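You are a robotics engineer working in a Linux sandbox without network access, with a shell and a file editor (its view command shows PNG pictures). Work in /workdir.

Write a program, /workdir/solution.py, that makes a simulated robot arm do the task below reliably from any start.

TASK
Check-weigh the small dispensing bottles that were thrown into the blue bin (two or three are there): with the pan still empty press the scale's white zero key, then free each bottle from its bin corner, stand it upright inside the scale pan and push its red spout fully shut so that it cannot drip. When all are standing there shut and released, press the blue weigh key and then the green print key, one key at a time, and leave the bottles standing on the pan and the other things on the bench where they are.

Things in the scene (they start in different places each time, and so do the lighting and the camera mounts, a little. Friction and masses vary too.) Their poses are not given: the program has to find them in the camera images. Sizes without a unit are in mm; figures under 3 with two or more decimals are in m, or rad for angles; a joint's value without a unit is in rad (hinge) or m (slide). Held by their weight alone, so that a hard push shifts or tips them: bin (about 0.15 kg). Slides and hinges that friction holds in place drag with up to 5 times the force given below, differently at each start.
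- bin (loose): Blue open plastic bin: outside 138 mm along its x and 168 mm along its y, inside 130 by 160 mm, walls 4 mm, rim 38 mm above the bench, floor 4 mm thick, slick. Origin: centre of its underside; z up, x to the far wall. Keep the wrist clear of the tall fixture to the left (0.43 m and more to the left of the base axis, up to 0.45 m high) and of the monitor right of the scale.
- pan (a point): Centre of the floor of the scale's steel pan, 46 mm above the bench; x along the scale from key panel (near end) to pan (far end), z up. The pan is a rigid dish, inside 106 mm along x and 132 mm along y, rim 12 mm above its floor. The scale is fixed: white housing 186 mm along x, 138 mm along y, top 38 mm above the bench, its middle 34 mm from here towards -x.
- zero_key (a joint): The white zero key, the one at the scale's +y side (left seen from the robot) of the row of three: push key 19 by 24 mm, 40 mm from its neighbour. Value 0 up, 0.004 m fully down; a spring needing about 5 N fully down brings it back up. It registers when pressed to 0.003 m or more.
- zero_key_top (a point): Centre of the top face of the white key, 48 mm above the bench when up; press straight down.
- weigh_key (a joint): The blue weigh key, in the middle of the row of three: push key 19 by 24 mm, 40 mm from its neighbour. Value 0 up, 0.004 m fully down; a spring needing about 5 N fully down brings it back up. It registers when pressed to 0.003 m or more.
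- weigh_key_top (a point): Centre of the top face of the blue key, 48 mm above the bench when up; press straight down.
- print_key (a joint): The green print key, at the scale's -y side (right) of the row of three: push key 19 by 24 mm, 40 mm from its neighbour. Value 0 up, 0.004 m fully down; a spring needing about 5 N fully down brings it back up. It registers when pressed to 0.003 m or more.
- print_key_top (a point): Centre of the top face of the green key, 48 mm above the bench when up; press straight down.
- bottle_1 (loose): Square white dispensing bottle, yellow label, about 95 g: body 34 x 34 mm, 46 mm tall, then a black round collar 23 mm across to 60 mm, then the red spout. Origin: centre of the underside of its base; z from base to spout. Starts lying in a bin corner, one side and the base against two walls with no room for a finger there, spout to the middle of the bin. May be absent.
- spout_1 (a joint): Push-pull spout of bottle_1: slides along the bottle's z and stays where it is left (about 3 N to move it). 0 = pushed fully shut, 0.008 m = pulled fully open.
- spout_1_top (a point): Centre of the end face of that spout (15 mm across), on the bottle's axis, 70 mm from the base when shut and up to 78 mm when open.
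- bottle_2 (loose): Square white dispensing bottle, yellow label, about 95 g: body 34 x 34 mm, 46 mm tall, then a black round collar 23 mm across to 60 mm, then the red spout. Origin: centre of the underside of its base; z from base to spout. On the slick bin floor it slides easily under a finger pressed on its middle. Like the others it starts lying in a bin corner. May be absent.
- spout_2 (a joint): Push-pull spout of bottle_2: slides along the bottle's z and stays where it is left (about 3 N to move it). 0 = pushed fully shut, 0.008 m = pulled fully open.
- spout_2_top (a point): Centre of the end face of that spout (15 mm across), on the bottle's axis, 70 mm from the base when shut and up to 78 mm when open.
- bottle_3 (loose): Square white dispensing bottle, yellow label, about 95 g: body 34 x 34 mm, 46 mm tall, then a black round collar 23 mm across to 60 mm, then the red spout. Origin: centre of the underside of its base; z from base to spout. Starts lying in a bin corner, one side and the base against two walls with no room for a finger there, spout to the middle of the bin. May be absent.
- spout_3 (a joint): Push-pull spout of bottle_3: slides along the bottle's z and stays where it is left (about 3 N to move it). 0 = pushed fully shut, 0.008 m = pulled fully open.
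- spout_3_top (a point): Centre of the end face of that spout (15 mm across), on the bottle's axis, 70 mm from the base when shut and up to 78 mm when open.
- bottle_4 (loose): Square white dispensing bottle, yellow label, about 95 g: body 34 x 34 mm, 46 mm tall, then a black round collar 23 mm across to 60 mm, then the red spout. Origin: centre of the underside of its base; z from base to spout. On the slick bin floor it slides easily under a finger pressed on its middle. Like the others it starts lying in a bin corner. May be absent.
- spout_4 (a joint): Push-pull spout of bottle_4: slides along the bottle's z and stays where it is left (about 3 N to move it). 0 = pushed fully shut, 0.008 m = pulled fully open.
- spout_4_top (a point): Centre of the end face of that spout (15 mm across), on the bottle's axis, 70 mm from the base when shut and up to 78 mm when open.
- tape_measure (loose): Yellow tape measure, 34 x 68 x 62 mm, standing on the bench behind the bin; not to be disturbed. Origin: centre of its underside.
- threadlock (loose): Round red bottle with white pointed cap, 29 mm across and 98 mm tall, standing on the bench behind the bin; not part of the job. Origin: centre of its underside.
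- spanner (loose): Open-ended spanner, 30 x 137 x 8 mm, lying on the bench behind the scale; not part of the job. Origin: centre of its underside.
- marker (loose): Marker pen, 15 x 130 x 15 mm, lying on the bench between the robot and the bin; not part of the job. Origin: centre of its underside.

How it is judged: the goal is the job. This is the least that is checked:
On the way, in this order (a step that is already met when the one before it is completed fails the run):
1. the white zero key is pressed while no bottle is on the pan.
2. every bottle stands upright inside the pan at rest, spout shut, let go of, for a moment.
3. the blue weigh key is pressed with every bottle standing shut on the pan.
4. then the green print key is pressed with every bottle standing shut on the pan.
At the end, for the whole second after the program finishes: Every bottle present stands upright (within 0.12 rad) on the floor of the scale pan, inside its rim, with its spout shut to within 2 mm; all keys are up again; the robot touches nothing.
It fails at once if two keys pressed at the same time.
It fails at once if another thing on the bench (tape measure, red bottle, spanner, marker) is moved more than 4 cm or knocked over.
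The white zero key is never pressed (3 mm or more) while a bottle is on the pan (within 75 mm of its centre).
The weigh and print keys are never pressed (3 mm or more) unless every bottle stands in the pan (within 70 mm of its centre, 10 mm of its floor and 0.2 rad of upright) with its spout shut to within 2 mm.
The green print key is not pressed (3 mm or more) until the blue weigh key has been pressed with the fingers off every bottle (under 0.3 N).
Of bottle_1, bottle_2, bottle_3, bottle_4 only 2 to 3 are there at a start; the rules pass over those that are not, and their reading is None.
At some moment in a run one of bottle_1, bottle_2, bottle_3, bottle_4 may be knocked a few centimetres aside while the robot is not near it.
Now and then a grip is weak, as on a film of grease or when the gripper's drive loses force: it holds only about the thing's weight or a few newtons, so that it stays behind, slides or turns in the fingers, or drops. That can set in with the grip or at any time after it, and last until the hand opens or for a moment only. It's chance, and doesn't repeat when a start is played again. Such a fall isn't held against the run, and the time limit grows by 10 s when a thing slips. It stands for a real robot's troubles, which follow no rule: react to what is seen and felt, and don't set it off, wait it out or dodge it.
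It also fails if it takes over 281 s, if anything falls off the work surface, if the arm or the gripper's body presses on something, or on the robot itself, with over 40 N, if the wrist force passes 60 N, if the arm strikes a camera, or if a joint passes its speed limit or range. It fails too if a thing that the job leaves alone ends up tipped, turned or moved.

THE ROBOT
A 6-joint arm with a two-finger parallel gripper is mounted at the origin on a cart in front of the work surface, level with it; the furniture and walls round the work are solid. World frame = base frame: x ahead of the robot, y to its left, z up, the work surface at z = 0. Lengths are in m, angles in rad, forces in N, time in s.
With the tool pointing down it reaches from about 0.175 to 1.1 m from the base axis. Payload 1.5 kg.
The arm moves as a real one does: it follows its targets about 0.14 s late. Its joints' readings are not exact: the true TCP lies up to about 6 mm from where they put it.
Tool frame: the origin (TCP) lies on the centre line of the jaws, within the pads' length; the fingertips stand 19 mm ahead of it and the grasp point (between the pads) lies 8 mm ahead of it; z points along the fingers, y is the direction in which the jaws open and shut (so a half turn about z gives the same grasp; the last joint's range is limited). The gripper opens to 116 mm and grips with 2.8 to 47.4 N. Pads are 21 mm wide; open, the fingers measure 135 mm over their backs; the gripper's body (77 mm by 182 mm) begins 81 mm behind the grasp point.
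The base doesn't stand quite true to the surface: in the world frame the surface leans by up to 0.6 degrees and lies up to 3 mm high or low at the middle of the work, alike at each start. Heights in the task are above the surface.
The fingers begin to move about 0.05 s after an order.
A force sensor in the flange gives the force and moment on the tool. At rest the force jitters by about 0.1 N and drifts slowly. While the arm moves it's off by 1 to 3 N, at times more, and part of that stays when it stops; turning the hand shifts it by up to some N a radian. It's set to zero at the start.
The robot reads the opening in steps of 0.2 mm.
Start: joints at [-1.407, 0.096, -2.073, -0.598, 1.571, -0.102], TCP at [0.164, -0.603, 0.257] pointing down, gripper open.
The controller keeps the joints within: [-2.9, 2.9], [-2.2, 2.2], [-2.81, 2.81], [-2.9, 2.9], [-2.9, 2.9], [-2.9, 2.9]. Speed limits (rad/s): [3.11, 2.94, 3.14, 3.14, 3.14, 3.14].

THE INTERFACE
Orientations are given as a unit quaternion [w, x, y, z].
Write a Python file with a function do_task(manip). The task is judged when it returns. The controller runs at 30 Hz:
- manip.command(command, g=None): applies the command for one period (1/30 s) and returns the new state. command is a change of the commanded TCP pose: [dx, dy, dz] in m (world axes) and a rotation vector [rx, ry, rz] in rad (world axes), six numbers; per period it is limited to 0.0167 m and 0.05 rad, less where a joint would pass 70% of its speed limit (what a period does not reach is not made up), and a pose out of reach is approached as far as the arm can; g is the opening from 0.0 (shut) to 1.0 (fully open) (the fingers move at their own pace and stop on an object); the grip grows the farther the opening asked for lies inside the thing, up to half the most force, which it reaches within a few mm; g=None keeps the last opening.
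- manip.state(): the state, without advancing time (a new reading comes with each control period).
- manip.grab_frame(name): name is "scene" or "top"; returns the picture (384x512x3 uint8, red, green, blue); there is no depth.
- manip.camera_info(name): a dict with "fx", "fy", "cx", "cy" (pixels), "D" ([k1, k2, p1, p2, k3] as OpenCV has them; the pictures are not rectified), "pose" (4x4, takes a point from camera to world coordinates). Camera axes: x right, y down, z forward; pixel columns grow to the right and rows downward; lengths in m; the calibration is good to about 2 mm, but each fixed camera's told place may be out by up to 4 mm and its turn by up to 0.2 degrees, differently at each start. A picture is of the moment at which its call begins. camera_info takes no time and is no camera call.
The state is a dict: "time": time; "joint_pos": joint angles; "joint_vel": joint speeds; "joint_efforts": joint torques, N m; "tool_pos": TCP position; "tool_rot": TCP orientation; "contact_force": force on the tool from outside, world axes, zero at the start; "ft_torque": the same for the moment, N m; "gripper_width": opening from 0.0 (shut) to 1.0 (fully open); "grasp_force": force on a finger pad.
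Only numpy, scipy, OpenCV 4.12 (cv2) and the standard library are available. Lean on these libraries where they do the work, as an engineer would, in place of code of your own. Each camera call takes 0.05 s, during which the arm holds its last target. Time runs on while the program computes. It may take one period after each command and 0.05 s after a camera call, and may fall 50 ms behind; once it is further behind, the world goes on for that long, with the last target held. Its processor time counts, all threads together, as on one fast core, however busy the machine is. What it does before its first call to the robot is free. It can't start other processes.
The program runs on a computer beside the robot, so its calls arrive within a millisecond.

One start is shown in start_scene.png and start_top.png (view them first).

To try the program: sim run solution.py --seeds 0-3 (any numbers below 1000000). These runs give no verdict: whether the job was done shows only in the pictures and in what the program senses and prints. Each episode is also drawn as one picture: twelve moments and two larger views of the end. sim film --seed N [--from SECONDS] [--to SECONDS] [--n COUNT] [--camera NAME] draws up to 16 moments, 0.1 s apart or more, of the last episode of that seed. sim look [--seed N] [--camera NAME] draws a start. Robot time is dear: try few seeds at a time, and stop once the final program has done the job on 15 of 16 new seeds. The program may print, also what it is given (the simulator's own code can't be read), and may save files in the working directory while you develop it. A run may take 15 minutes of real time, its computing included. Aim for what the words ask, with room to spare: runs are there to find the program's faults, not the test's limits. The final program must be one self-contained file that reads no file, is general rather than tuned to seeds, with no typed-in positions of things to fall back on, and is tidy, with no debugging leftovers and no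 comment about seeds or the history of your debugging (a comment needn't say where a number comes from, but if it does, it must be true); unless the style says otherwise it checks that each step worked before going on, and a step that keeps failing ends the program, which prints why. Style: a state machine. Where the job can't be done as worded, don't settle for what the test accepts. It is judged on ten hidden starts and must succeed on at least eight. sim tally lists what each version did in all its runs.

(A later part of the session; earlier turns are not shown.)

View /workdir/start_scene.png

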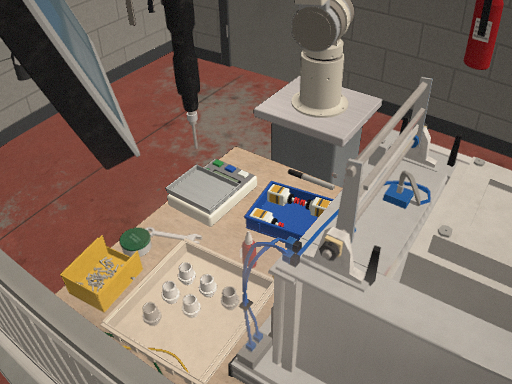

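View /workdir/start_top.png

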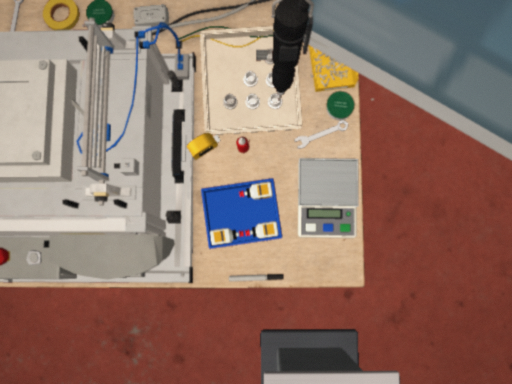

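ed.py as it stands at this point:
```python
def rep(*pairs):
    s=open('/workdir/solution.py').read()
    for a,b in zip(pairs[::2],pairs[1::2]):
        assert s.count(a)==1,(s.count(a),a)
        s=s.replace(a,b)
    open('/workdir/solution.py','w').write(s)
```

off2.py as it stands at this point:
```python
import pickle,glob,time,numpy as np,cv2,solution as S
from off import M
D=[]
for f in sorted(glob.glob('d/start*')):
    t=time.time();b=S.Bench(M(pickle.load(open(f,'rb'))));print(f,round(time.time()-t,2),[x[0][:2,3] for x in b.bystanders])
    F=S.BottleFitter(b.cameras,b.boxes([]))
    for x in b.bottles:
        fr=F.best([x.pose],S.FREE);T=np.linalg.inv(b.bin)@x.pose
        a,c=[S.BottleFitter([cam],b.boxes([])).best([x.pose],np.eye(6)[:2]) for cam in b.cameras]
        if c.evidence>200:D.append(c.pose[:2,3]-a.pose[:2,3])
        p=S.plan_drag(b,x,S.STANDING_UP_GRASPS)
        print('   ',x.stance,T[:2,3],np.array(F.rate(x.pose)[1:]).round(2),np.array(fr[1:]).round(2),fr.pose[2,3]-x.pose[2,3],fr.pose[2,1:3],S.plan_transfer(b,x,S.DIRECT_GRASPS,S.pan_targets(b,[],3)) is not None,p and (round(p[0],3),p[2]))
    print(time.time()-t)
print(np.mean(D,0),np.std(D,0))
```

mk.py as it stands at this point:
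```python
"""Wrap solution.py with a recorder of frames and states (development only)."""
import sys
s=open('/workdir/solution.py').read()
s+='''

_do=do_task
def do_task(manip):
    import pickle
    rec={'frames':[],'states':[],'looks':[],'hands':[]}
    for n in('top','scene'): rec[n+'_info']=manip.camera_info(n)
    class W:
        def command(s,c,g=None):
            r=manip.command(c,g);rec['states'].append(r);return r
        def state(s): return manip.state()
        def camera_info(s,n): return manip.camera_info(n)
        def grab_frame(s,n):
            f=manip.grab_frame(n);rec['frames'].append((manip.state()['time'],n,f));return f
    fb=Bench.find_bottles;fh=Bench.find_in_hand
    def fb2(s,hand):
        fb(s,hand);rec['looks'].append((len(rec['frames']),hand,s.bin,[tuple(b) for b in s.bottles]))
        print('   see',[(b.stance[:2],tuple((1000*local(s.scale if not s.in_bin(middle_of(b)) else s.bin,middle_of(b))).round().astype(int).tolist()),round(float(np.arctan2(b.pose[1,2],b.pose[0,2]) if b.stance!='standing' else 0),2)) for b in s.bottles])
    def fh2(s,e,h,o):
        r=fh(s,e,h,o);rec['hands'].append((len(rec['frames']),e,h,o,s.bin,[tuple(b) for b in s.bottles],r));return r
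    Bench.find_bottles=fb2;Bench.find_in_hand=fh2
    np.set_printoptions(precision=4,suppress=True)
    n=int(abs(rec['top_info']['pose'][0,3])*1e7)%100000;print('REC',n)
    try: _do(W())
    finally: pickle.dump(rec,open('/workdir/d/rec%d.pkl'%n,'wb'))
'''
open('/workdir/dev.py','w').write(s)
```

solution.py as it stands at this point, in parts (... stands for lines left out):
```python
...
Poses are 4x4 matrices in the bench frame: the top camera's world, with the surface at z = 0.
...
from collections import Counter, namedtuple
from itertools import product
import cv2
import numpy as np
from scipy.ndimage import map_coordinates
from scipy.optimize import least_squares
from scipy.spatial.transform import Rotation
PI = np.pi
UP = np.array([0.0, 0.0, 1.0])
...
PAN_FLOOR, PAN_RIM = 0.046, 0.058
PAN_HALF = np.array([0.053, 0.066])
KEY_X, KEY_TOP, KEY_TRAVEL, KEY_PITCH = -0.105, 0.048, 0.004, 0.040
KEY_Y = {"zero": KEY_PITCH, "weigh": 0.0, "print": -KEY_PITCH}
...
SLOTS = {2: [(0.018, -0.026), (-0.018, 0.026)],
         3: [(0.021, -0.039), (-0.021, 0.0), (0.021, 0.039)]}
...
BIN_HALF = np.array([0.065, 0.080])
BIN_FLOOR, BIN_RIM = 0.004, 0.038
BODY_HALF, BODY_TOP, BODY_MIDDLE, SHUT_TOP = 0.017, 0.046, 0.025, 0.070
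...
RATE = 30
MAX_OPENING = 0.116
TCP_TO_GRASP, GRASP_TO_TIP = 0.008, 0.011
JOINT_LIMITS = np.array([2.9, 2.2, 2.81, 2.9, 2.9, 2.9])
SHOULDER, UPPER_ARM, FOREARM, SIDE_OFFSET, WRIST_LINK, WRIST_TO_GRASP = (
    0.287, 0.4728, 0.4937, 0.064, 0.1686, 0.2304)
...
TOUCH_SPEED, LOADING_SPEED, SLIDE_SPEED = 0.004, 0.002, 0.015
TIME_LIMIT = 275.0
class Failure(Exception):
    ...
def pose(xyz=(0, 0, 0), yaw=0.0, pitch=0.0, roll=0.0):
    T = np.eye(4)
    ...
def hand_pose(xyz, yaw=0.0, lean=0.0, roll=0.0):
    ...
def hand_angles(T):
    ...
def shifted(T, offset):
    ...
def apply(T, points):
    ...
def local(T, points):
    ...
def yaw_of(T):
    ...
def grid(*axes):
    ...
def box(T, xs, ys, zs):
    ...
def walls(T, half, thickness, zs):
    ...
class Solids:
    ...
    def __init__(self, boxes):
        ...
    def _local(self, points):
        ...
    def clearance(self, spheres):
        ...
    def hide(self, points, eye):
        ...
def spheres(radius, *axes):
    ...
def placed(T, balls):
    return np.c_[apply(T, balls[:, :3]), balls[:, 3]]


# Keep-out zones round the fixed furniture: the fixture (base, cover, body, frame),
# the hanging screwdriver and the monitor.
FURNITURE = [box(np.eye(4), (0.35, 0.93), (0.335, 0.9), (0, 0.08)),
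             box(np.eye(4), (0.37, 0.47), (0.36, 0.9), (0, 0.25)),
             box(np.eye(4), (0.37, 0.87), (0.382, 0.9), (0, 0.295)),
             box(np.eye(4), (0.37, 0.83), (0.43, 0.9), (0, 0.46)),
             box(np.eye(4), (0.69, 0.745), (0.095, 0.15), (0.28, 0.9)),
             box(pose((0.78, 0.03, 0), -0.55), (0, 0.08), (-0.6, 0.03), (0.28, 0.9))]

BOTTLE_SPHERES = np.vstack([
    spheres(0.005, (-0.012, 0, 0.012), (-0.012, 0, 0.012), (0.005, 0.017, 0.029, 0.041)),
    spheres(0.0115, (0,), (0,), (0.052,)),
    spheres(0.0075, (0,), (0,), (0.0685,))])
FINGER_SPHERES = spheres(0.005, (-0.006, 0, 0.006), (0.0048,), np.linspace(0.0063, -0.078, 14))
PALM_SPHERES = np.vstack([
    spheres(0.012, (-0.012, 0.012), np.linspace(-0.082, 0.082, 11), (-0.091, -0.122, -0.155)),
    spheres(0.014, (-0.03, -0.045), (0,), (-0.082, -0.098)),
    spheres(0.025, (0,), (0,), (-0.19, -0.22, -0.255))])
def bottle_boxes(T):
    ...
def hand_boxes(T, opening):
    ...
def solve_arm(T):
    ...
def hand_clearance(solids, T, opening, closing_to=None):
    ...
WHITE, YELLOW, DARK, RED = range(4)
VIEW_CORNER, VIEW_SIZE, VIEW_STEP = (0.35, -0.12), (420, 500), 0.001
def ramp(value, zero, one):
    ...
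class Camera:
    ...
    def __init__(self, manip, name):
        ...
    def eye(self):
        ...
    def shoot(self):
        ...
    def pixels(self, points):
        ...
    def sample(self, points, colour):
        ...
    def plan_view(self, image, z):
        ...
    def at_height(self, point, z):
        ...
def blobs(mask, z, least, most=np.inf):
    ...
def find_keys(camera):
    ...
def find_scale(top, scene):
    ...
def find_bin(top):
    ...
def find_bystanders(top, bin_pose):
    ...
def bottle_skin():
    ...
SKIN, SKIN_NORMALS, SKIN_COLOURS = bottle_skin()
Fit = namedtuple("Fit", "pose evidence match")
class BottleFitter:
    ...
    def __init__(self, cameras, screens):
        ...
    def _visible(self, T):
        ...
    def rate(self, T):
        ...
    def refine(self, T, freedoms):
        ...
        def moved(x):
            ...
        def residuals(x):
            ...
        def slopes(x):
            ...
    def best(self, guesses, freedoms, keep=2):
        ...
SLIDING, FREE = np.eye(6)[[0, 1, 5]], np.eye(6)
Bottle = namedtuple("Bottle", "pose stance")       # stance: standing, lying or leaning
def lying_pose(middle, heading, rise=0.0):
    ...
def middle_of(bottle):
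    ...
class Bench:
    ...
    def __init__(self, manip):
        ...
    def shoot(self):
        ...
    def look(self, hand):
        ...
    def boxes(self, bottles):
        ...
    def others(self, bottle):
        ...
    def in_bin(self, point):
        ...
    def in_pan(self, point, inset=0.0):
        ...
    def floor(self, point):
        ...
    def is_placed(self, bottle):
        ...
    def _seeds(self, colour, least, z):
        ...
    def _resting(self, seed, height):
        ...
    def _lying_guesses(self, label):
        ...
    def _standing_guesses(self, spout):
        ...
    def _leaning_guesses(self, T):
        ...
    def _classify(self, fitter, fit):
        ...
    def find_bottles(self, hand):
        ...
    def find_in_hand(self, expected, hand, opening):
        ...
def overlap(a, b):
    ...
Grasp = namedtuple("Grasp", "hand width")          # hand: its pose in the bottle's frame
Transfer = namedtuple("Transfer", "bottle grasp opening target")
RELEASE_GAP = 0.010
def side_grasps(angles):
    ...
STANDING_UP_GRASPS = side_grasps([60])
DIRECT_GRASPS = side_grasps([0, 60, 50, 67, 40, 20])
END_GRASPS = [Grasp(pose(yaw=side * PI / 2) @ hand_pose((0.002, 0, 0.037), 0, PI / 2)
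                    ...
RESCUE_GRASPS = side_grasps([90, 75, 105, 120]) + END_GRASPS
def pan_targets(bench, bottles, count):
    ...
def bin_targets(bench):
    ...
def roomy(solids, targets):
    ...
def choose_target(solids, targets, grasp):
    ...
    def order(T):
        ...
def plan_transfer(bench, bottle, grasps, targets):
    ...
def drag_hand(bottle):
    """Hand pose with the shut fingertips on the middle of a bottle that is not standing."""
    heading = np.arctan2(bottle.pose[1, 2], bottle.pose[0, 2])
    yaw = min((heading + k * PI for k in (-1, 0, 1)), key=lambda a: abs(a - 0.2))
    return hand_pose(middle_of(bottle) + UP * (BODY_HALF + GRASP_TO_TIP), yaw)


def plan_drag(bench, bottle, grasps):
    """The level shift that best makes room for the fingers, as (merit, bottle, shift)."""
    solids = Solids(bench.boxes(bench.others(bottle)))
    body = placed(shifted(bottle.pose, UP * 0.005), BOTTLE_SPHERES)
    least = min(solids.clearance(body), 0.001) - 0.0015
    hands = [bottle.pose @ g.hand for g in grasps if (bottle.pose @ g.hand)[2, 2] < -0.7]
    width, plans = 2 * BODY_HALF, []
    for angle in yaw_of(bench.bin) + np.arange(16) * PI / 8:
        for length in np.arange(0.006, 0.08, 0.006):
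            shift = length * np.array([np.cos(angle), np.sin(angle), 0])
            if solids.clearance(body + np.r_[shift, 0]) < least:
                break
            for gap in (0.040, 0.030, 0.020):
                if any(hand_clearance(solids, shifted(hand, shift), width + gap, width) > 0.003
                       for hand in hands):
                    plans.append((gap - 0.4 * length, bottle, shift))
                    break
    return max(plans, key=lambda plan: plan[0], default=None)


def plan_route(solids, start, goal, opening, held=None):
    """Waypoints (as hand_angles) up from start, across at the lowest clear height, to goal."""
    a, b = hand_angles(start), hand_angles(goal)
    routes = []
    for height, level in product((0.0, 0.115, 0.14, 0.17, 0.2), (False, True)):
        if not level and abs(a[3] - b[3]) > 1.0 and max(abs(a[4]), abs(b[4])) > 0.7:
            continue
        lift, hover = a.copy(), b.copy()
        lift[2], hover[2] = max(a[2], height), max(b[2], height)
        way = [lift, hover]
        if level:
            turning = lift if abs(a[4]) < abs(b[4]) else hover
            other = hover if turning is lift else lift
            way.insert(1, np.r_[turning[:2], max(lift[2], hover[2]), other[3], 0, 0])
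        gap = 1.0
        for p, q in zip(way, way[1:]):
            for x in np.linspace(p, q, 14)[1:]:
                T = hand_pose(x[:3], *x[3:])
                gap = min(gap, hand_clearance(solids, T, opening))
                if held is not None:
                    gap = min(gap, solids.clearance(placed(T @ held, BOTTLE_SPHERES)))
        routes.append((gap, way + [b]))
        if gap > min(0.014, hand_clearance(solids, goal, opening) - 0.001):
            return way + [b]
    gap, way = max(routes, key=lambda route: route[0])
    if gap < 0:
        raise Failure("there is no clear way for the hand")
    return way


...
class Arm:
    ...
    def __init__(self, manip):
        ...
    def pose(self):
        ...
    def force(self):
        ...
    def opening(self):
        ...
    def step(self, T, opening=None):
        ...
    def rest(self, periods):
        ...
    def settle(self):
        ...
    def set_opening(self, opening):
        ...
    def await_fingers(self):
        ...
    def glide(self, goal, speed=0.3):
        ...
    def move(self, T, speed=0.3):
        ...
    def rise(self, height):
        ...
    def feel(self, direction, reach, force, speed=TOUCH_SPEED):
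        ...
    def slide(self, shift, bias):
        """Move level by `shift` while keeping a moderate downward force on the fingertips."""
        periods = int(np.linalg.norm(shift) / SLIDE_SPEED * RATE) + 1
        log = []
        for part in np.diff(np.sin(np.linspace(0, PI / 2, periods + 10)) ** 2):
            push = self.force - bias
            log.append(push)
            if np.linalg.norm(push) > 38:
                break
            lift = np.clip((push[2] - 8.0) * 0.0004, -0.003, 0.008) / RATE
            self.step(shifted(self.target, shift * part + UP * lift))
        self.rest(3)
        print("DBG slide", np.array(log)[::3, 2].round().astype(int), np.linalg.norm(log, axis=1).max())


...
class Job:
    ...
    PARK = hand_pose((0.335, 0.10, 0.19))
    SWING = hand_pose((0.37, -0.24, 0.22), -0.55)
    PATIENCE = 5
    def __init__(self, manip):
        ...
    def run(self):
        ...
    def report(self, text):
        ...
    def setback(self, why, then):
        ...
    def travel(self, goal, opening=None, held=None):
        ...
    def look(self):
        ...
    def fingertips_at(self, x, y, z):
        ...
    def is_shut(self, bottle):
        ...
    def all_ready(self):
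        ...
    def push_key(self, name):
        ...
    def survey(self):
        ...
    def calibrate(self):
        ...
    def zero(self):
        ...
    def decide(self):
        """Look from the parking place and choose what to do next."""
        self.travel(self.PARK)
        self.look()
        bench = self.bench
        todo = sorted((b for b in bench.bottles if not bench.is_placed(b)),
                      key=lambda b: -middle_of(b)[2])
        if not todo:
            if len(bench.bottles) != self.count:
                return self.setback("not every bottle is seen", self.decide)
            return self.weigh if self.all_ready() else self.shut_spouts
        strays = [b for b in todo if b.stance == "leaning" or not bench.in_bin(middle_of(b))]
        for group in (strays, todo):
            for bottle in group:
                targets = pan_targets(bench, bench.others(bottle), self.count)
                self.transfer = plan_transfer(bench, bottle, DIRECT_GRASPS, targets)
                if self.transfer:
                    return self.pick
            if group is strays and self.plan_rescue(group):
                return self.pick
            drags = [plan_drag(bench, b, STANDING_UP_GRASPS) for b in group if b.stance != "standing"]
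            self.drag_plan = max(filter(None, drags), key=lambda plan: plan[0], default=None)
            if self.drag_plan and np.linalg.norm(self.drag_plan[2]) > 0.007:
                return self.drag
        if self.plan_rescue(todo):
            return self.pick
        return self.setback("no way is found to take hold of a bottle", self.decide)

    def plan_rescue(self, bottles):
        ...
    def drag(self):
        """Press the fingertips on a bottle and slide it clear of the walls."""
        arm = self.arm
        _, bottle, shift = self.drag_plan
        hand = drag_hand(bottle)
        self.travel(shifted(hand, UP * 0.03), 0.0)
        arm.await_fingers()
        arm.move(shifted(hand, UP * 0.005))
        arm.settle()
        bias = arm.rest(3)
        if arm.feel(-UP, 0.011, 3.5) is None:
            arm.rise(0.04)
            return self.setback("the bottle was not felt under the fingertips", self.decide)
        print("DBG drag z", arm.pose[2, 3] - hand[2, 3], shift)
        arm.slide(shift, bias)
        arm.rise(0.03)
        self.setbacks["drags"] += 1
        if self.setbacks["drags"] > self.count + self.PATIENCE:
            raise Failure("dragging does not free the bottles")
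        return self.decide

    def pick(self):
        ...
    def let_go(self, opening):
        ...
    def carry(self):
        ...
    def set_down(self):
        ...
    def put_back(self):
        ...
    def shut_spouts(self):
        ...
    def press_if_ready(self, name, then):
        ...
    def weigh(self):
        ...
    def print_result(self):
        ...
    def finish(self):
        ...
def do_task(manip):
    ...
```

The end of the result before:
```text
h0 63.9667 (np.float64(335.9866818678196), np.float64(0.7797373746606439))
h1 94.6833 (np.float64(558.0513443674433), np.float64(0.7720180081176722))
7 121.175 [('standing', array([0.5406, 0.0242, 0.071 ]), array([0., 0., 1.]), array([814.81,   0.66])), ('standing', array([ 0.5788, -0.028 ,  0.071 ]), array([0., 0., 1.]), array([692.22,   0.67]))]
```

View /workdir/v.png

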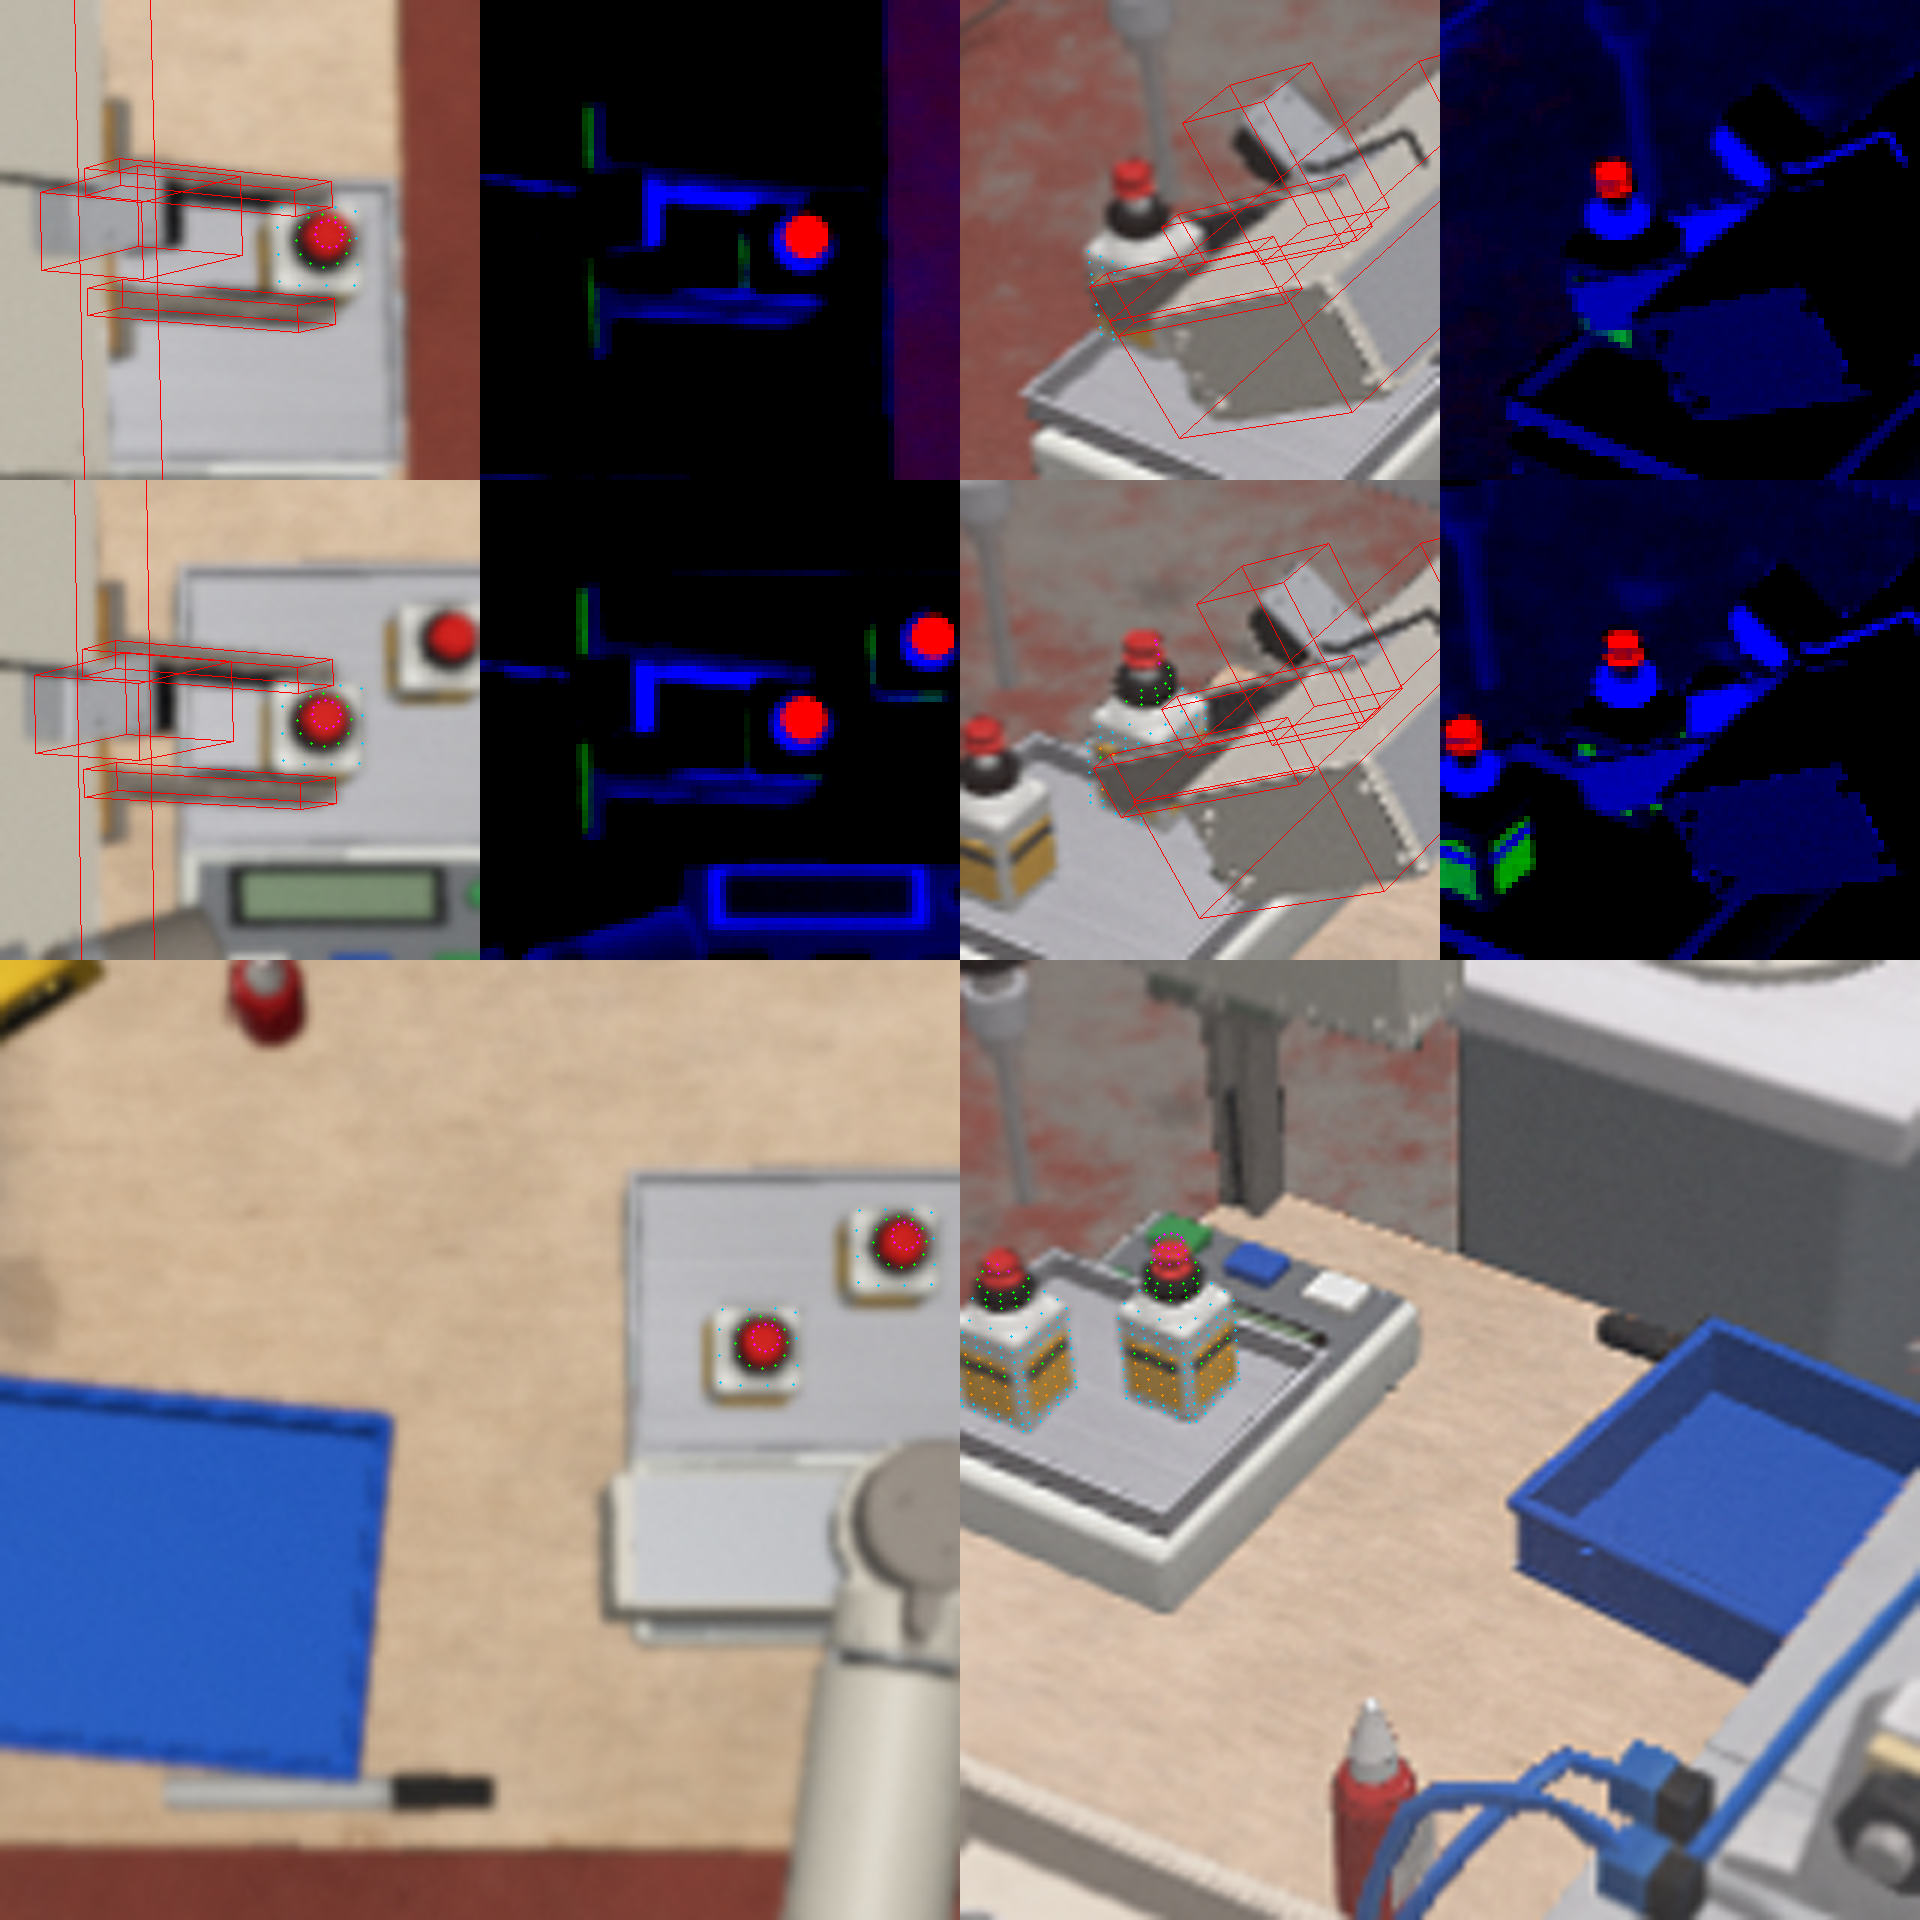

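```bash
cd /workdir; python3 -c "
import pickle,numpy as np,solution as S
np.set_printoptions(precision=4,suppress=True,linewidth=170)
r=pickle.load(open('d/rec51425.pkl','rb'))
for i,h,b,bs in r['looks']: print(r['frames'][i-1][0],b[:2,3],round(S.yaw_of(b),3),[S.apply(x[0],S.UP*.025) for x in bs])
for a,b in((35.5,40.6),(73.9,79)):
  st=[s for s in r['states'] if a<s['time']<b];f0=st[8]['contact_force']
  for s in st[::4]: print(round(s['time'],2),s['tool_pos'],(s['contact_force']-f0).round(1))"; sim film --seed 0 --from 36.5 --to 41 --n 8 --camera scene
```

```text
0.4917 [0.4982 0.2333] -0.01 [array([0.5455, 0.1782, 0.021 ]), array([0.5457, 0.2866, 0.021 ])]
32.525 [0.4983 0.2333] -0.011 [array([0.5455, 0.1782, 0.021 ]), array([0.5458, 0.2867, 0.021 ])]
43.525 [0.4782 0.2437] -0.038 [array([0.5127, 0.1923, 0.021 ]), array([0.5259, 0.2954, 0.021 ])]
53.8833 [0.4596 0.2507] -0.065 [array([0.4923, 0.2023, 0.021 ]), array([0.4553, 0.3075, 0.021 ])]
72.0333 [0.46   0.2522] -0.074 [array([0.4921, 0.2034, 0.021 ]), array([ 0.5779, -0.0276,  0.071 ])]
81.925 [0.4568 0.2523] -0.092 [array([0.476, 0.199, 0.021]), array([ 0.5779, -0.0277,  0.071 ])]
103.4167 [0.4568 0.2521] -0.092 [array([0.5411, 0.0236, 0.071 ]), array([ 0.5779, -0.0277,  0.071 ])]
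121.175 [0.4568 0.252 ] -0.092 [array([0.5406, 0.0242, 0.071 ]), array([ 0.5788, -0.028 ,  0.071 ])]
126.975 [0.4568 0.2521] -0.092 [array([0.5406, 0.0242, 0.071 ]), array([ 0.5788, -0.028 ,  0.071 ])]
133.125 [0.4568 0.2521] -0.092 [array([0.5406, 0.0242, 0.071 ]), array([ 0.5788, -0.028 ,  0.071 ])]
35.52 [0.5463 0.176  0.0906] [-0.3 -1.   0.7]
35.66 [0.5473 0.1762 0.0841] [ 0.2 -0.5  0.8]
35.79 [0.5469 0.1761 0.0715] [0. 0. 0.]
35.92 [0.5464 0.176  0.0656] [-0.4 -0.7  0.2]
36.06 [0.5469 0.1761 0.0659] [-0.1 -0.6  0.6]
36.19 [0.547  0.1761 0.066 ] [-0.1 -0.5  0.9]
36.33 [0.547  0.1762 0.066 ] [-0.1 -0.7  0.6]
36.46 [0.5472 0.1762 0.0661] [-0.1 -0.8  0.8]
36.59 [0.5474 0.1762 0.0663] [-0.1 -0.5  0.8]
36.73 [0.5477 0.1763 0.0665] [-0.3 -0.7  0.3]
36.86 [0.5479 0.1763 0.0664] [-0.3 -0.8  0.7]
36.99 [0.5469 0.1761 0.0647] [ 0.2 -0.5  0.3]
37.12 [0.5462 0.176  0.0633] [-0.1 -0.7  0.5]
37.26 [0.5461 0.176  0.0627] [ 0.1 -0.7  0.8]
37.39 [0.5461 0.176  0.0621] [-0.1 -1.1  0.2]
37.52 [0.5461 0.176  0.0615] [-0.  -1.   0.5]
37.66 [0.5461 0.176  0.061 ] [-0.  -1.2  0.5]
37.79 [0.5464 0.176  0.0607] [-1.  -1.   4.3]
37.92 [0.5466 0.1761 0.0607] [-1.3 -1.3  6.6]
38.06 [0.5466 0.1761 0.0607] [-1.5 -0.6  6.3]
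38.19 [0.5467 0.1761 0.0607] [-1.1 -1.1  5.4]
38.33 [0.5465 0.1763 0.0607] [ 0.8 -1.5  5.3]
38.46 [0.546  0.1769 0.0607] [ 1.  -2.2  9.1]
38.59 [0.5454 0.1776 0.0606] [ 1.5 -2.8 12.7]
38.73 [0.5447 0.1784 0.0606] [ 1.9 -3.2 18. ]
38.86 [0.5434 0.1793 0.0606] [ 2.6 -2.2 16.8]
38.99 [0.5407 0.1803 0.0606] [ 2.6 -1.3 15.1]
39.12 [0.5378 0.1812 0.0606] [ 2.1 -1.3 14. ]
39.26 [0.535  0.1822 0.0605] [ 2.2 -1.6 12.2]
39.39 [0.5321 0.1832 0.0605] [ 2.1 -1.3 12.2]
39.52 [0.5293 0.1843 0.0605] [ 1.9 -1.5 11.4]
39.66 [0.5266 0.1853 0.0605] [ 2.  -1.4 10.9]
39.79 [0.5241 0.1863 0.0605] [ 1.6 -1.7 10.5]
39.92 [0.5217 0.1872 0.0605] [ 2.1 -1.5 10.2]
40.06 [0.5196 0.188  0.0604] [ 1.7 -1.3  9.3]
40.19 [0.5178 0.1887 0.0604] [ 2.1 -1.6  9.6]
40.33 [0.5164 0.1893 0.0604] [ 1.8 -1.7  9.1]
40.46 [0.5153 0.1897 0.0604] [ 1.9 -1.3  9.4]
40.59 [0.5146 0.19   0.0604] [ 1.8 -1.4  9. ]
73.92 [0.4501 0.1743 0.1151] [ 0.1  0.9 -0.7]
74.06 [0.4649 0.1839 0.1048] [0.  0.3 0.1]
74.19 [0.4765 0.1915 0.0966] [0. 0. 0.]
74.33 [0.4843 0.1966 0.0911] [ 0.7 -0.3 -0.8]
74.46 [0.4881 0.1989 0.0894] [ 0.3 -0.4 -0.2]
74.59 [0.4907 0.2    0.0906] [ 1.  -0.5  0.4]
74.72 [0.492  0.2006 0.0912] [ 0.9 -0.7 -0. ]
74.86 [0.4924 0.2009 0.0912] [ 0.9 -0.7 -0.3]
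74.99 [0.4926 0.201  0.0911] [ 0.5 -0.9 -0.6]
75.12 [0.493  0.2012 0.0906] [ 0.7 -0.7 -0.1]
75.26 [0.494  0.2015 0.0842] [ 0.7 -0.3  0.5]
75.39 [0.4936 0.2014 0.0715] [ 2.  -0.4 -0.3]
75.53 [0.493  0.2013 0.0656] [ 1.1 -0.4 -0.7]
75.66 [0.4936 0.2014 0.0659] [ 1.1 -0.7 -0.2]
75.79 [0.4937 0.2014 0.066 ] [ 1.  -0.7  0.2]
75.92 [0.4937 0.2015 0.066 ] [ 0.9 -0.6 -0.1]
76.06 [0.4939 0.2015 0.0662] [ 1.  -0.8  0.2]
76.19 [0.4942 0.2016 0.0664] [ 0.9 -0.7 -0.1]
76.33 [0.4945 0.2017 0.0666] [ 1.2 -0.3  0. ]
76.46 [0.4941 0.2016 0.0661] [ 0.8 -0.7 -0.3]
76.59 [0.4931 0.2013 0.0643] [ 0.8 -0.7  0. ]
76.72 [0.4928 0.2012 0.0633] [ 0.9 -0.7 -0. ]
76.86 [0.4928 0.2012 0.0627] [ 0.8 -0.7  0.3]
76.99 [0.4928 0.2012 0.0621] [ 0.8 -0.5  0.3]
77.12 [0.4927 0.2012 0.0615] [ 1.2 -0.8  0.3]
77.26 [0.4928 0.2012 0.061 ] [ 0.8 -0.6  0.1]
77.39 [0.4928 0.2012 0.0605] [ 1.1 -0.3  0.1]
77.53 [0.493  0.2013 0.0602] [-0.2 -0.8  4.4]
77.66 [0.4933 0.2013 0.0602] [-0.5 -0.7  6.6]
77.79 [0.4933 0.2013 0.0602] [-0.5 -1.   6.1]
77.92 [0.4933 0.2014 0.0602] [ 0.2 -0.7  4.4]
78.06 [0.4929 0.2012 0.0602] [ 2.3 -0.2  7.4]
78.19 [0.4924 0.2011 0.0601] [ 3.2  0.2 12.4]
78.33 [0.4916 0.2009 0.0601] [ 4.3  0.2 16.1]
78.46 [0.4892 0.2002 0.0601] [ 3.9  0.  15. ]
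78.59 [0.4862 0.1994 0.0601] [ 3.1 -0.2 13.8]
78.72 [0.4835 0.1987 0.0601] [ 3.3  0.6 12.5]
78.86 [0.4811 0.198  0.06  ] [ 3.4 -0.3 11.3]
78.99 [0.4792 0.1975 0.06  ] [ 3.   0.3 11. ]
picture: /workdir/pics/part_0_0.png
```

```bash
cd /workdir; sim tally; python3 - <<'E'
from ed import rep
s=open('solution.py').read()
a=s.index("def plan_drag(");b=s.index("def plan_route(")
s=s[:a]+'''def plan_drag(bench, bottle):
    """The level shift that best makes room for the fingers, as (merit, bottle, shift).
    The bottle must not rub on anything on the way, or it would take the bin along."""
    solids = Solids(bench.boxes(bench.others(bottle)))
    body = placed(shifted(bottle.pose, UP * 0.005), BOTTLE_SPHERES)
    least = min(solids.clearance(body), 0.002) - 0.0003
    hands = [bottle.pose @ g.hand for g in STANDING_UP_GRASPS]
    hands = [hand for hand in hands if hand[2, 2] < -0.7]
    width, plans = 2 * BODY_HALF, []
    for angle in yaw_of(bench.bin) + np.arange(48) * PI / 24:
        tightest = 0.003
        for length in np.arange(1, 14) * 0.006:
            shift = length * np.array([np.cos(angle), np.sin(angle), 0])
            room = solids.clearance(body + np.r_[shift, 0])
            if room < least:
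                break
            if length < 0.015:
                continue
            tightest, gap = min(tightest, room), 0.0
            for wider in (0.020, 0.030, 0.040):
                if not any(hand_clearance(solids, shifted(hand, shift), width + wider, width)
                           > 0.003 for hand in hands):
                    break
                gap = wider
            if gap:
                plans.append((gap + tightest - 0.6 * length, bottle, shift))
            if gap == wider == 0.040:
                break
    return max(plans, key=lambda plan: plan[0], default=None)


'''+s[b:]
open('solution.py','w').write(s)
rep("plan_drag(bench, b, STANDING_UP_GRASPS)","plan_drag(bench, b)",
"if self.drag_plan and np.linalg.norm(self.drag_plan[2]) > 0.007:","if self.drag_plan:",
"spheres(0.0075, (0,), (0,), (0.0685,))])","spheres(0.004, (-0.003, 0.003), (-0.003, 0.003), (0.066, 0.073))])",
"np.clip((push[2] - 8.0) * 0.0004, -0.003, 0.008)","np.clip((push[2] - 3.0) * 0.0008, -0.003, 0.010)",
"if arm.feel(-UP, 0.011, 3.5) is None:","if arm.feel(-UP, 0.011, 2.5) is None:",
"a moderate downward force on the fingertips.","a light downward force on the fingertips.",
"periods + 10)","periods + 25)")
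E
sed -i 's/,S.STANDING_UP_GRASPS//' off2.py; OMP_NUM_THREADS=1 python3 off2.py | sed 's/\[.*False//' | grep -v start
sed -i "s/^        print('   see',/        print('   see',(s.bin[:2,3]*1000).round(),round(yaw_of(s.bin),3),/" mk.py
```

```text
version 1, probe.py: 2 runs, on seeds 0-1; peak wrist force 0 N, highest fall 0 mm, largest shift of a thing to be left alone 1 mm
version 2, probe.py: 10 runs, on seeds 0-9; peak wrist force 0 N, highest fall 0 mm, largest shift of a thing to be left alone 1 mm
version 3, probe2.py: 1 runs, on seeds 0; peak wrist force 1 N, highest fall 0 mm, largest shift of a thing to be left alone 1 mm
version 4, dev.py: 1 runs, on seeds 0; peak wrist force 61 N, highest fall 0 mm, largest shift of a thing to be left alone 0 mm
version 5, probe3.py: 1 runs, on seeds 0; peak wrist force 26 N, highest fall 0 mm, largest shift of a thing to be left alone 1 mm
version 6, dev.py: 1 runs, on seeds 0; peak wrist force 22 N, highest fall 0 mm, largest shift of a thing to be left alone 46 mm
The program as it stands hasn't run.
    lying  (np.float64(0.021), array([0.0359, 0.0023, 0.    ]))
    lying  (np.float64(0.014), array([-0.0299, -0.0019,  0.    ]))
    lying  (np.float64(0.015), array([ 0.0284, -0.0097,  0.    ]))
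0.9175176620483398
    lying  (np.float64(0.015), array([0.0297, 0.0042, 0.    ]))
    lying  (np.float64(0.021), array([ 0.0334, -0.0135,  0.    ]))
    lying  (np.float64(0.015), array([-0.0261,  0.0148,  0.    ]))
0.9187355041503906
    lying  (np.float64(0.021), array([0.0338, 0.0123, 0.    ]))
    lying  (np.float64(0.021), array([-0.0352, -0.0077,  0.    ]))
0.7532458305358887
    lying  (np.float64(0.021), array([-0.0324,  0.0156,  0.    ]))
    lying  (np.float64(0.015), array([-0.0294, -0.0061,  0.    ]))
    lying  (np.float64(0.015), array([ 0.027, -0.013,  0.   ]))
0.8694946765899658
    lying  (np.float64(0.021), array([-0.0331,  0.0141,  0.    ]))
    lying  (np.float64(0.021), array([-0.0357, -0.0044,  0.    ]))
0.44569873809814453
    lying  (np.float64(0.021), array([-0.0349,  0.0087,  0.    ]))
    lying  (np.float64(0.015), array([ 0.0279, -0.011 ,  0.    ]))
    lying  (np.float64(0.015), array([-0.0297, -0.0045,  0.    ]))
0.8983941078186035
    lying  (np.float64(0.015), array([0.03  , 0.0013, 0.    ]))
    lying  (np.float64(0.015), array([-0.0282,  0.0103,  0.    ]))
0.8127338886260986
    lying  (np.float64(0.015), array([0.0277, 0.0115, 0.    ]))
    lying  (np.float64(0.015), array([-0.029 ,  0.0077,  0.    ]))
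    lying  (np.float64(0.021), array([ 0.0348, -0.0093,  0.    ]))
0.9247884750366211
    lying  (np.float64(0.021), array([0.0352, 0.0076, 0.    ]))
    lying  (np.float64(0.015), array([ 0.0286, -0.0092,  0.    ]))
    lying  (np.float64(0.015), array([-0.0299, -0.0024,  0.    ]))
0.872467041015625
    lying  (np.float64(0.015), array([0.03, 0.  , 0.  ]))
    lying  (np.float64(0.007), array([-0.0301,  0.0519,  0.    ]))
0.8308911323547363
[-0.0002 -0.0006] [0.0012 0.0013]
```

```bash
cd /workdir; python3 - <<'E'
from ed import rep
rep("""    least = min(solids.clearance(body), 0.002) - 0.0003
""","""    obstacles = [Solids(bench.boxes([]))] + [Solids(bottle_boxes(other.pose))
                                             for other in bench.others(bottle)]
    least = np.minimum([o.clearance(body) for o in obstacles], 0.005) - 0.0003
    least[0] = min(least[0], 0.002)
""",
"""            room = solids.clearance(body + np.r_[shift, 0])
            if room < least:
""","""            room = np.array([o.clearance(body + np.r_[shift, 0]) for o in obstacles])
            if np.any(room < least):
""",
"min(tightest, room), 0.0","min(tightest, room.min()), 0.0",
"plans.append((gap + tightest - 0.6 * length, bottle, shift))","""endways = abs(shift @ bottle.pose[:3, 2])
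                plans.append((gap + tightest - 0.6 * length - 0.3 * endways, bottle, shift))""")
E
OMP_NUM_THREADS=1 python3 off2.py | sed 's/\[.*False//' | grep -v start | tr '\n' ' '; python3 mk.py; time sim run dev.py --seeds 1-2; sim tally | tail -2
```

```text
    lying  (np.float64(0.019), array([ 0.0359, -0.0024,  0.    ]))     lying  (np.float64(0.013), array([-0.0299, -0.0019,  0.    ]))     lying  (np.float64(0.013), array([ 0.0299, -0.002 ,  0.    ])) 0.8450889587402344     lying  (np.float64(0.011), array([ 0.0298, -0.0037,  0.    ]))     lying  (np.float64(0.019), array([ 0.0357, -0.0044,  0.    ]))     lying  (np.float64(0.012), array([-0.029 ,  0.0075,  0.    ])) 0.8447484970092773     lying  (np.float64(0.019), array([0.0352, 0.0077, 0.    ]))     lying  (np.float64(0.02), array([-0.0352, -0.0077,  0.    ])) 0.7534379959106445     lying  (np.float64(0.019), array([-0.0359,  0.002 ,  0.    ]))     lying  (np.float64(0.012), array([-0.03  ,  0.0017,  0.    ]))     lying  (np.float64(0.014), array([ 0.0295, -0.0056,  0.    ])) 0.7985718250274658     lying  (np.float64(0.018), array([-0.036 ,  0.0003,  0.    ]))     lying  (np.float64(0.019), array([-0.036 ,  0.0003,  0.    ])) 0.416323184967041     lying  (np.float64(0.019), array([-0.036 , -0.0007,  0.    ]))     lying  (np.float64(0.014), array([ 0.0298, -0.0034,  0.    ]))     lying  (np.float64(0.013), array([-0.03  , -0.0006,  0.    ])) 0.831702470779419     lying  (np.float64(0.014), array([0.03  , 0.0013, 0.    ]))     lying  (np.float64(0.014), array([-0.0293,  0.0065,  0.    ])) 0.7982242107391357     lying  (np.float64(0.012), array([0.0297, 0.004 , 0.    ]))     lying  (np.float64(0.013), array([-0.03, -0.  ,  0.  ]))     lying  (np.float64(0.02), array([0.0357, 0.0048, 0.    ])) 0.8274288177490234     lying  (np.float64(0.019), array([ 0.036 , -0.0018,  0.    ]))     lying  (np.float64(0.013), array([ 0.03  , -0.0015,  0.    ]))     lying  (np.float64(0.014), array([-0.0299, -0.0024,  0.    ]))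 0.8027105331420898     lying  (np.float64(0.014), array([0.03, 0.  , 0.  ]))     lying  (np.float64(-0.0), array([-0.0357,  0.0047,  0.    ])) 0.7916154861450195 [-0.0002 -0.0006] [0.0012 0.0013] seed 1: ran (180.97 s, 4.67 s of it while the program computed)
  peaks (forces smoothed over 0.04 s; joint_speed as a share of its limit): {'wrist_N': 21.84, 'joint_speed': 0.53}
  printed:
    REC 74072
       0.0 s  survey
       see [516. 243.] 0.133 [('ly', (-48, -55, 21), 1.71), ('ly', (46, -55, 21), 1.71), ('ly', (-48, 53, 21), -1.45)]
       0.9 s  3 bottles
       2.5 s  calibrate
    DBG span 0 0.020989348755692555
    DBG span 1 0.01798611233530341
    DBG error [ 0.0056 -0.0057  0.0033]
      26.2 s  zero
    DBG key -0.0012885203756775633
      31.4 s  decide
       see [516. 243.] 0.133 [('ly', (-48, -55, 21), 1.71), ('ly', (46, -55, 21), 1.71), ('ly', (-48, 53, 21), -1.45)]
      33.6 s  drag
    DBG drag z 5.256710057090219e-05 [0.0357 0.0048 0.    ]
    DBG slide [ 6  6  6  6  6  6  6  6  6  4  2  0  0  0 -1  0  0  1  3  3  4  5  5  5
      4  4  3  3  3  3  2  2  2] 6.446682345749103
      42.4 s  decide
       see [515. 243.] 0.131 [('ly', (-48, -55, 21), 1.72), ('ly', (46, -55, 21), 1.69), ('ly', (-27, 55, 21), -1.46)]
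      45.0 s  pick
    DBG grip 0.034023133942423726 23.53028029203415
      52.2 s  carry
    DBG inhand 0.030244595131827985 [-0.0021 -0.0001  0.0075]
      55.1 s  set_down
    DBG setdown True 0.0016002806971039812
      59.8 s  decide
       see [515. 244.] 0.129 [('ly', (-48, -55, 21), 1.7), ('ly', (46, -55, 21), 1.69), ('st', (20, -40, 71), 0.0)]
      64.2 s  drag
    DBG drag z 0.0007617874864363147 [-0.03  0.    0.  ]
    DBG slide [ 5  6  6  6  6  6  9 10  7  6  5  5  2  0  0  0 -1 -1  0  0  0 -1  0 -1
      0  0  1  2  3] 11.37774128557056
      72.5 s  decide
       see [515. 244.] 0.129 [('ly', (-48, -55, 21), 1.7), ('ly', (34, -54, 21), 1.69), ('st', (20, -40, 71), 0.0)]
      75.8 s  drag
    DBG drag z 0.0006317874310315316 [-0.018  0.     0.   ]
    DBG slide [ 5  5  6  6  6  7 10 10  8  5  5  5  0  0 -1  0  0  0 -1  0  0] 10.944118481010072
      83.3 s  decide
       see [515. 244.] 0.129 [('ly', (24, -53, 21), 1.7), ('ly', (-48, -55, 21), 1.7), ('st', (20, -40, 71), 0.0)]
      86.0 s  pick
    DBG grip 0.034023133942423726 23.63797277212143
      93.1 s  carry
    DBG inhand 0.02714822672377054 [ 0.0011 -0.0009  0.0026]
      99.0 s  set_down
    DBG setdown True -0.0023685397669095665
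     104.5 s  decide
       see [515. 244.] 0.129 [('ly', (-48, -55, 21), 1.7), ('st', (-20, 0, 71), 0.0), ('st', (20, -40, 71), 0.0)]
     108.3 s  drag
    DBG drag z -0.00031760031453895166 [0.0348 0.0093 0.    ]
    DBG slide [5 6 6 6 6 6 6 6 5 3 1 0 0 1 0 0 0 0 2 2 3 4 6 4 4 4 4 3 3 2 3 2 2] 6.7547230320522935
     117.2 s  decide
       see [515. 244.] 0.129 [('ly', (-27, -53, 21), 1.72), ('st', (-20, 0, 71), 0.0), ('st', (20, -40, 71), 0.0)]
     119.8 s  pick
    DBG grip 0.034023133942423726 23.59485000371933
     126.7 s  carry
    DBG inhand 0.033912058713714874 [ 0.0014 -0.0026  0.0033]
     132.7 s  set_down
    DBG setdown True -0.0010297542189214859
     137.9 s  decide
       see [515. 244.] 0.129 [('st', (21, 37, 71), 0.0), ('st', (20, -40, 71), 0.0), ('st', (-20, 0, 71), 0.0)]
     141.6 s  shut_spouts
    DBG spout 0.001030935283185208 0.021247822135003328 0.03732544569356929
    DBG spout 0.0007446094897868294 0.019868142586174933 -0.03999610801464644
    DBG spout 0.00035307604289891437 -0.020101962393849506 -0.000461828450098838
     164.5 s  weigh
    DBG resync [ 0.0007 -0.0006  0.0023]
       see [515. 244.] 0.129 [('st', (21, 38, 71), 0.0), ('st', (20, -40, 71), 0.0), ('st', (-20, 0, 71), 0.0)]
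    DBG resync [-0.0015 -0.0002 -0.0024]
    DBG key -0.0013469404125515984
     172.2 s  print_result
       see [515. 244.] 0.129 [('st', (21, 38, 71), 0.0), ('st', (20, -40, 71), 0.0), ('st', (-20, 0, 71), 0.0)]
    DBG key -0.0014305969987076818
     177.7 s  finish
       see [515. 244.] 0.129 [('st', (21, 38, 71), 0.0), ('st', (20, -40, 71), 0.0), ('st', (-20, 0, 71), 0.0)]
     179.4 s  done
seed 2: ran (197.39 s, 5.83 s of it while the program computed)
  peaks (forces smoothed over 0.04 s; joint_speed as a share of its limit): {'wrist_N': 21.71, 'joint_speed': 0.53}
  printed:
    REC 17893
       0.0 s  survey
       see [500. 213.] -0.123 [('ly', (-47, -56, 21), 1.46), ('ly', (47, -55, 21), 1.47), ('ly', (-47, 53, 21), -1.73)]
       0.9 s  3 bottles
       2.5 s  calibrate
    DBG span 0 0.02100160501402773
    DBG span 1 0.01799014792592351
    DBG error [-0.0002 -0.0023  0.0036]
      25.3 s  zero
    DBG key -0.001220306490849716
      30.7 s  decide
       see [501. 213.] -0.122 [('ly', (-47, -55, 21), 1.46), ('ly', (-47, 53, 21), -1.73), ('ly', (47, -55, 21), 1.47)]
      33.1 s  drag
    DBG drag z -0.00040682895360613647 [ 0.0357 -0.0044  0.    ]
    DBG slide [ 6  6  6  6  6  6  6  6  6  4  1 -1  0 -1  0  0  0  2  3  3  4  4  3  3
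      3  4  5  5  3  4  3  3  3] 6.511721744325458
      41.7 s  decide
       see [501. 213.] -0.122 [('ly', (-47, -56, 21), 1.46), ('ly', (-26, 52, 21), -1.7), ('ly', (47, -55, 21), 1.47)]
      44.1 s  pick
    DBG grip 0.034023133942423726 23.581702709197998
      51.0 s  carry
    DBG inhand 0.04745923935563613 [-0.0009 -0.0003 -0.0006]
      53.7 s  set_down
    DBG setdown True 0.002656417635857819
      58.2 s  decide
       see [500. 215.] -0.146 [('ly', (-47, -49, 21), 1.43), ('st', (21, -42, 71), 0.0), ('ly', (47, -55, 21), 1.45)]
      62.8 s  drag
    DBG drag z -0.0010650670694556108 [ 0.0297 -0.0044  0.    ]
    DBG slide [6 7 7 7 7 7 7 6 8 6 3 0 0 0 0 0 0 0 0 0 0 2 3 4 4 4 4 4 4] 8.548771675721783
      71.2 s  decide
       see [500. 215.] -0.146 [('ly', (-43, -49, 21), 1.43), ('st', (21, -42, 71), 0.0), ('ly', (47, -55, 21), 1.45)]
      74.2 s  drag
    DBG drag z -0.0010282462527705094 [ 0.0237 -0.0035  0.    ]
    DBG slide [6 6 6 6 6 6 6 6 6 4 2 0 0 0 0 0 0 0 1 2 3 3 5 5 4] 6.624332644368628
      82.3 s  decide
       see [500. 215.] -0.146 [('ly', (-36, -49, 21), 1.43), ('st', (21, -42, 71), 0.0), ('ly', (47, -55, 21), 1.45)]
      84.9 s  drag
    DBG drag z -0.0009439447526847639 [ 0.0178 -0.0026  0.    ]
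    DBG slide [ 6  6  6  6  6  6  6  6  6  4  1  0  0 -1  0  0 -1  0  3  4  4] 6.745032592657508
      92.5 s  decide
       see [500. 215.] -0.146 [('ly', (-32, -48, 21), 1.42), ('st', (21, -42, 71), 0.0), ('ly', (47, -55, 21), 1.45)]
      95.2 s  drag
    DBG drag z -0.0009021108455769533 [0.0167 0.0066 0.    ]
    DBG slide [6 6 6 7 6 6 6 6 6 3 0 0 0 0 0 0 0 2 3 3 4] 6.9575657845348715
     102.7 s  decide
       see [500. 215.] -0.146 [('ly', (-27, -45, 21), 1.43), ('st', (21, -42, 71), 0.0), ('ly', (47, -55, 21), 1.45)]
     105.1 s  pick
    DBG grip 0.03385216342009998 23.627240359783173
     112.4 s  carry
    DBG inhand 0.0780204431435812 [-0.0003 -0.0049  0.0041]
     118.7 s  set_down
    DBG setdown True -0.0025734050889054394
     124.2 s  decide
       see [500. 215.] -0.146 [('st', (-21, -3, 71), 0.0), ('st', (21, -42, 71), 0.0), ('ly', (47, -55, 21), 1.45)]
     128.1 s  drag
    DBG drag z -0.00011553985800567823 [-0.033   0.0143  0.    ]
    DBG slide [ 5  5  5  6  6  7  8 11  7  6  5 -1  0  0  0  0  0  0  0  0  0  0  1  2
      3  3  4  5  5  5  5  4  3] 11.314250881540994
     136.8 s  decide
       see [500. 215.] -0.146 [('ly', (28, -50, 21), 1.44), ('st', (-21, -3, 71), 0.0), ('st', (21, -42, 71), 0.0)]
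     139.3 s  pick
    DBG grip 0.03385216342009998 23.65776926279068
     146.6 s  carry
    DBG inhand 0.024916966645199067 [-0.0005 -0.0029  0.0039]
     152.9 s  set_down
    DBG setdown True -0.0018609101898459657
     158.2 s  decide
       see [500. 215.] -0.146 [('st', (19, 36, 71), 0.0), ('st', (21, -42, 71), 0.0), ('st', (-21, -3, 71), 0.0)]
     162.0 s  shut_spouts
    DBG spout 0.00048594860902612114 0.019251424938752544 0.036170056376024724
    DBG spout 0.00036117192313345203 0.020763404847704205 -0.04160371437672907
    DBG spout 0.0001383534360455685 -0.02113886009449012 -0.0029668671626002876
     180.9 s  weigh
    DBG resync [ 0.0011 -0.0016  0.0025]
       see [500. 215.] -0.146 [('st', (19, 37, 71), 0.0), ('st', (21, -41, 71), 0.0), ('st', (-21, -3, 71), 0.0)]
    DBG resync [-0.0019  0.0012 -0.0028]
    DBG key -0.0014060967821939198
     188.5 s  print_result
       see [500. 215.] -0.146 [('st', (19, 37, 71), 0.0), ('st', (21, -41, 71), 0.0), ('st', (-21, -3, 71), 0.0)]
    DBG key -0.001561229821284888
     194.1 s  finish
       see [500. 215.] -0.146 [('st', (19, 37, 71), 0.0), ('st', (21, -41, 71), 0.0), ('st', (-21, -3, 71), 0.0)]
     195.9 s  done
seed 1 drawn, picture: /workdir/pics/film_18_1.png
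seed 2 drawn, picture: /workdir/pics/film_18_2.png
2 run
version 7, dev.py: 2 runs, on seeds 1-2; peak wrist force 22 N, highest fall 0 mm, largest shift of a thing to be left alone 2 mm
The program as it stands hasn't run.

real	2m21.052s
user	0m0.026s
sys	0m0.009s
```

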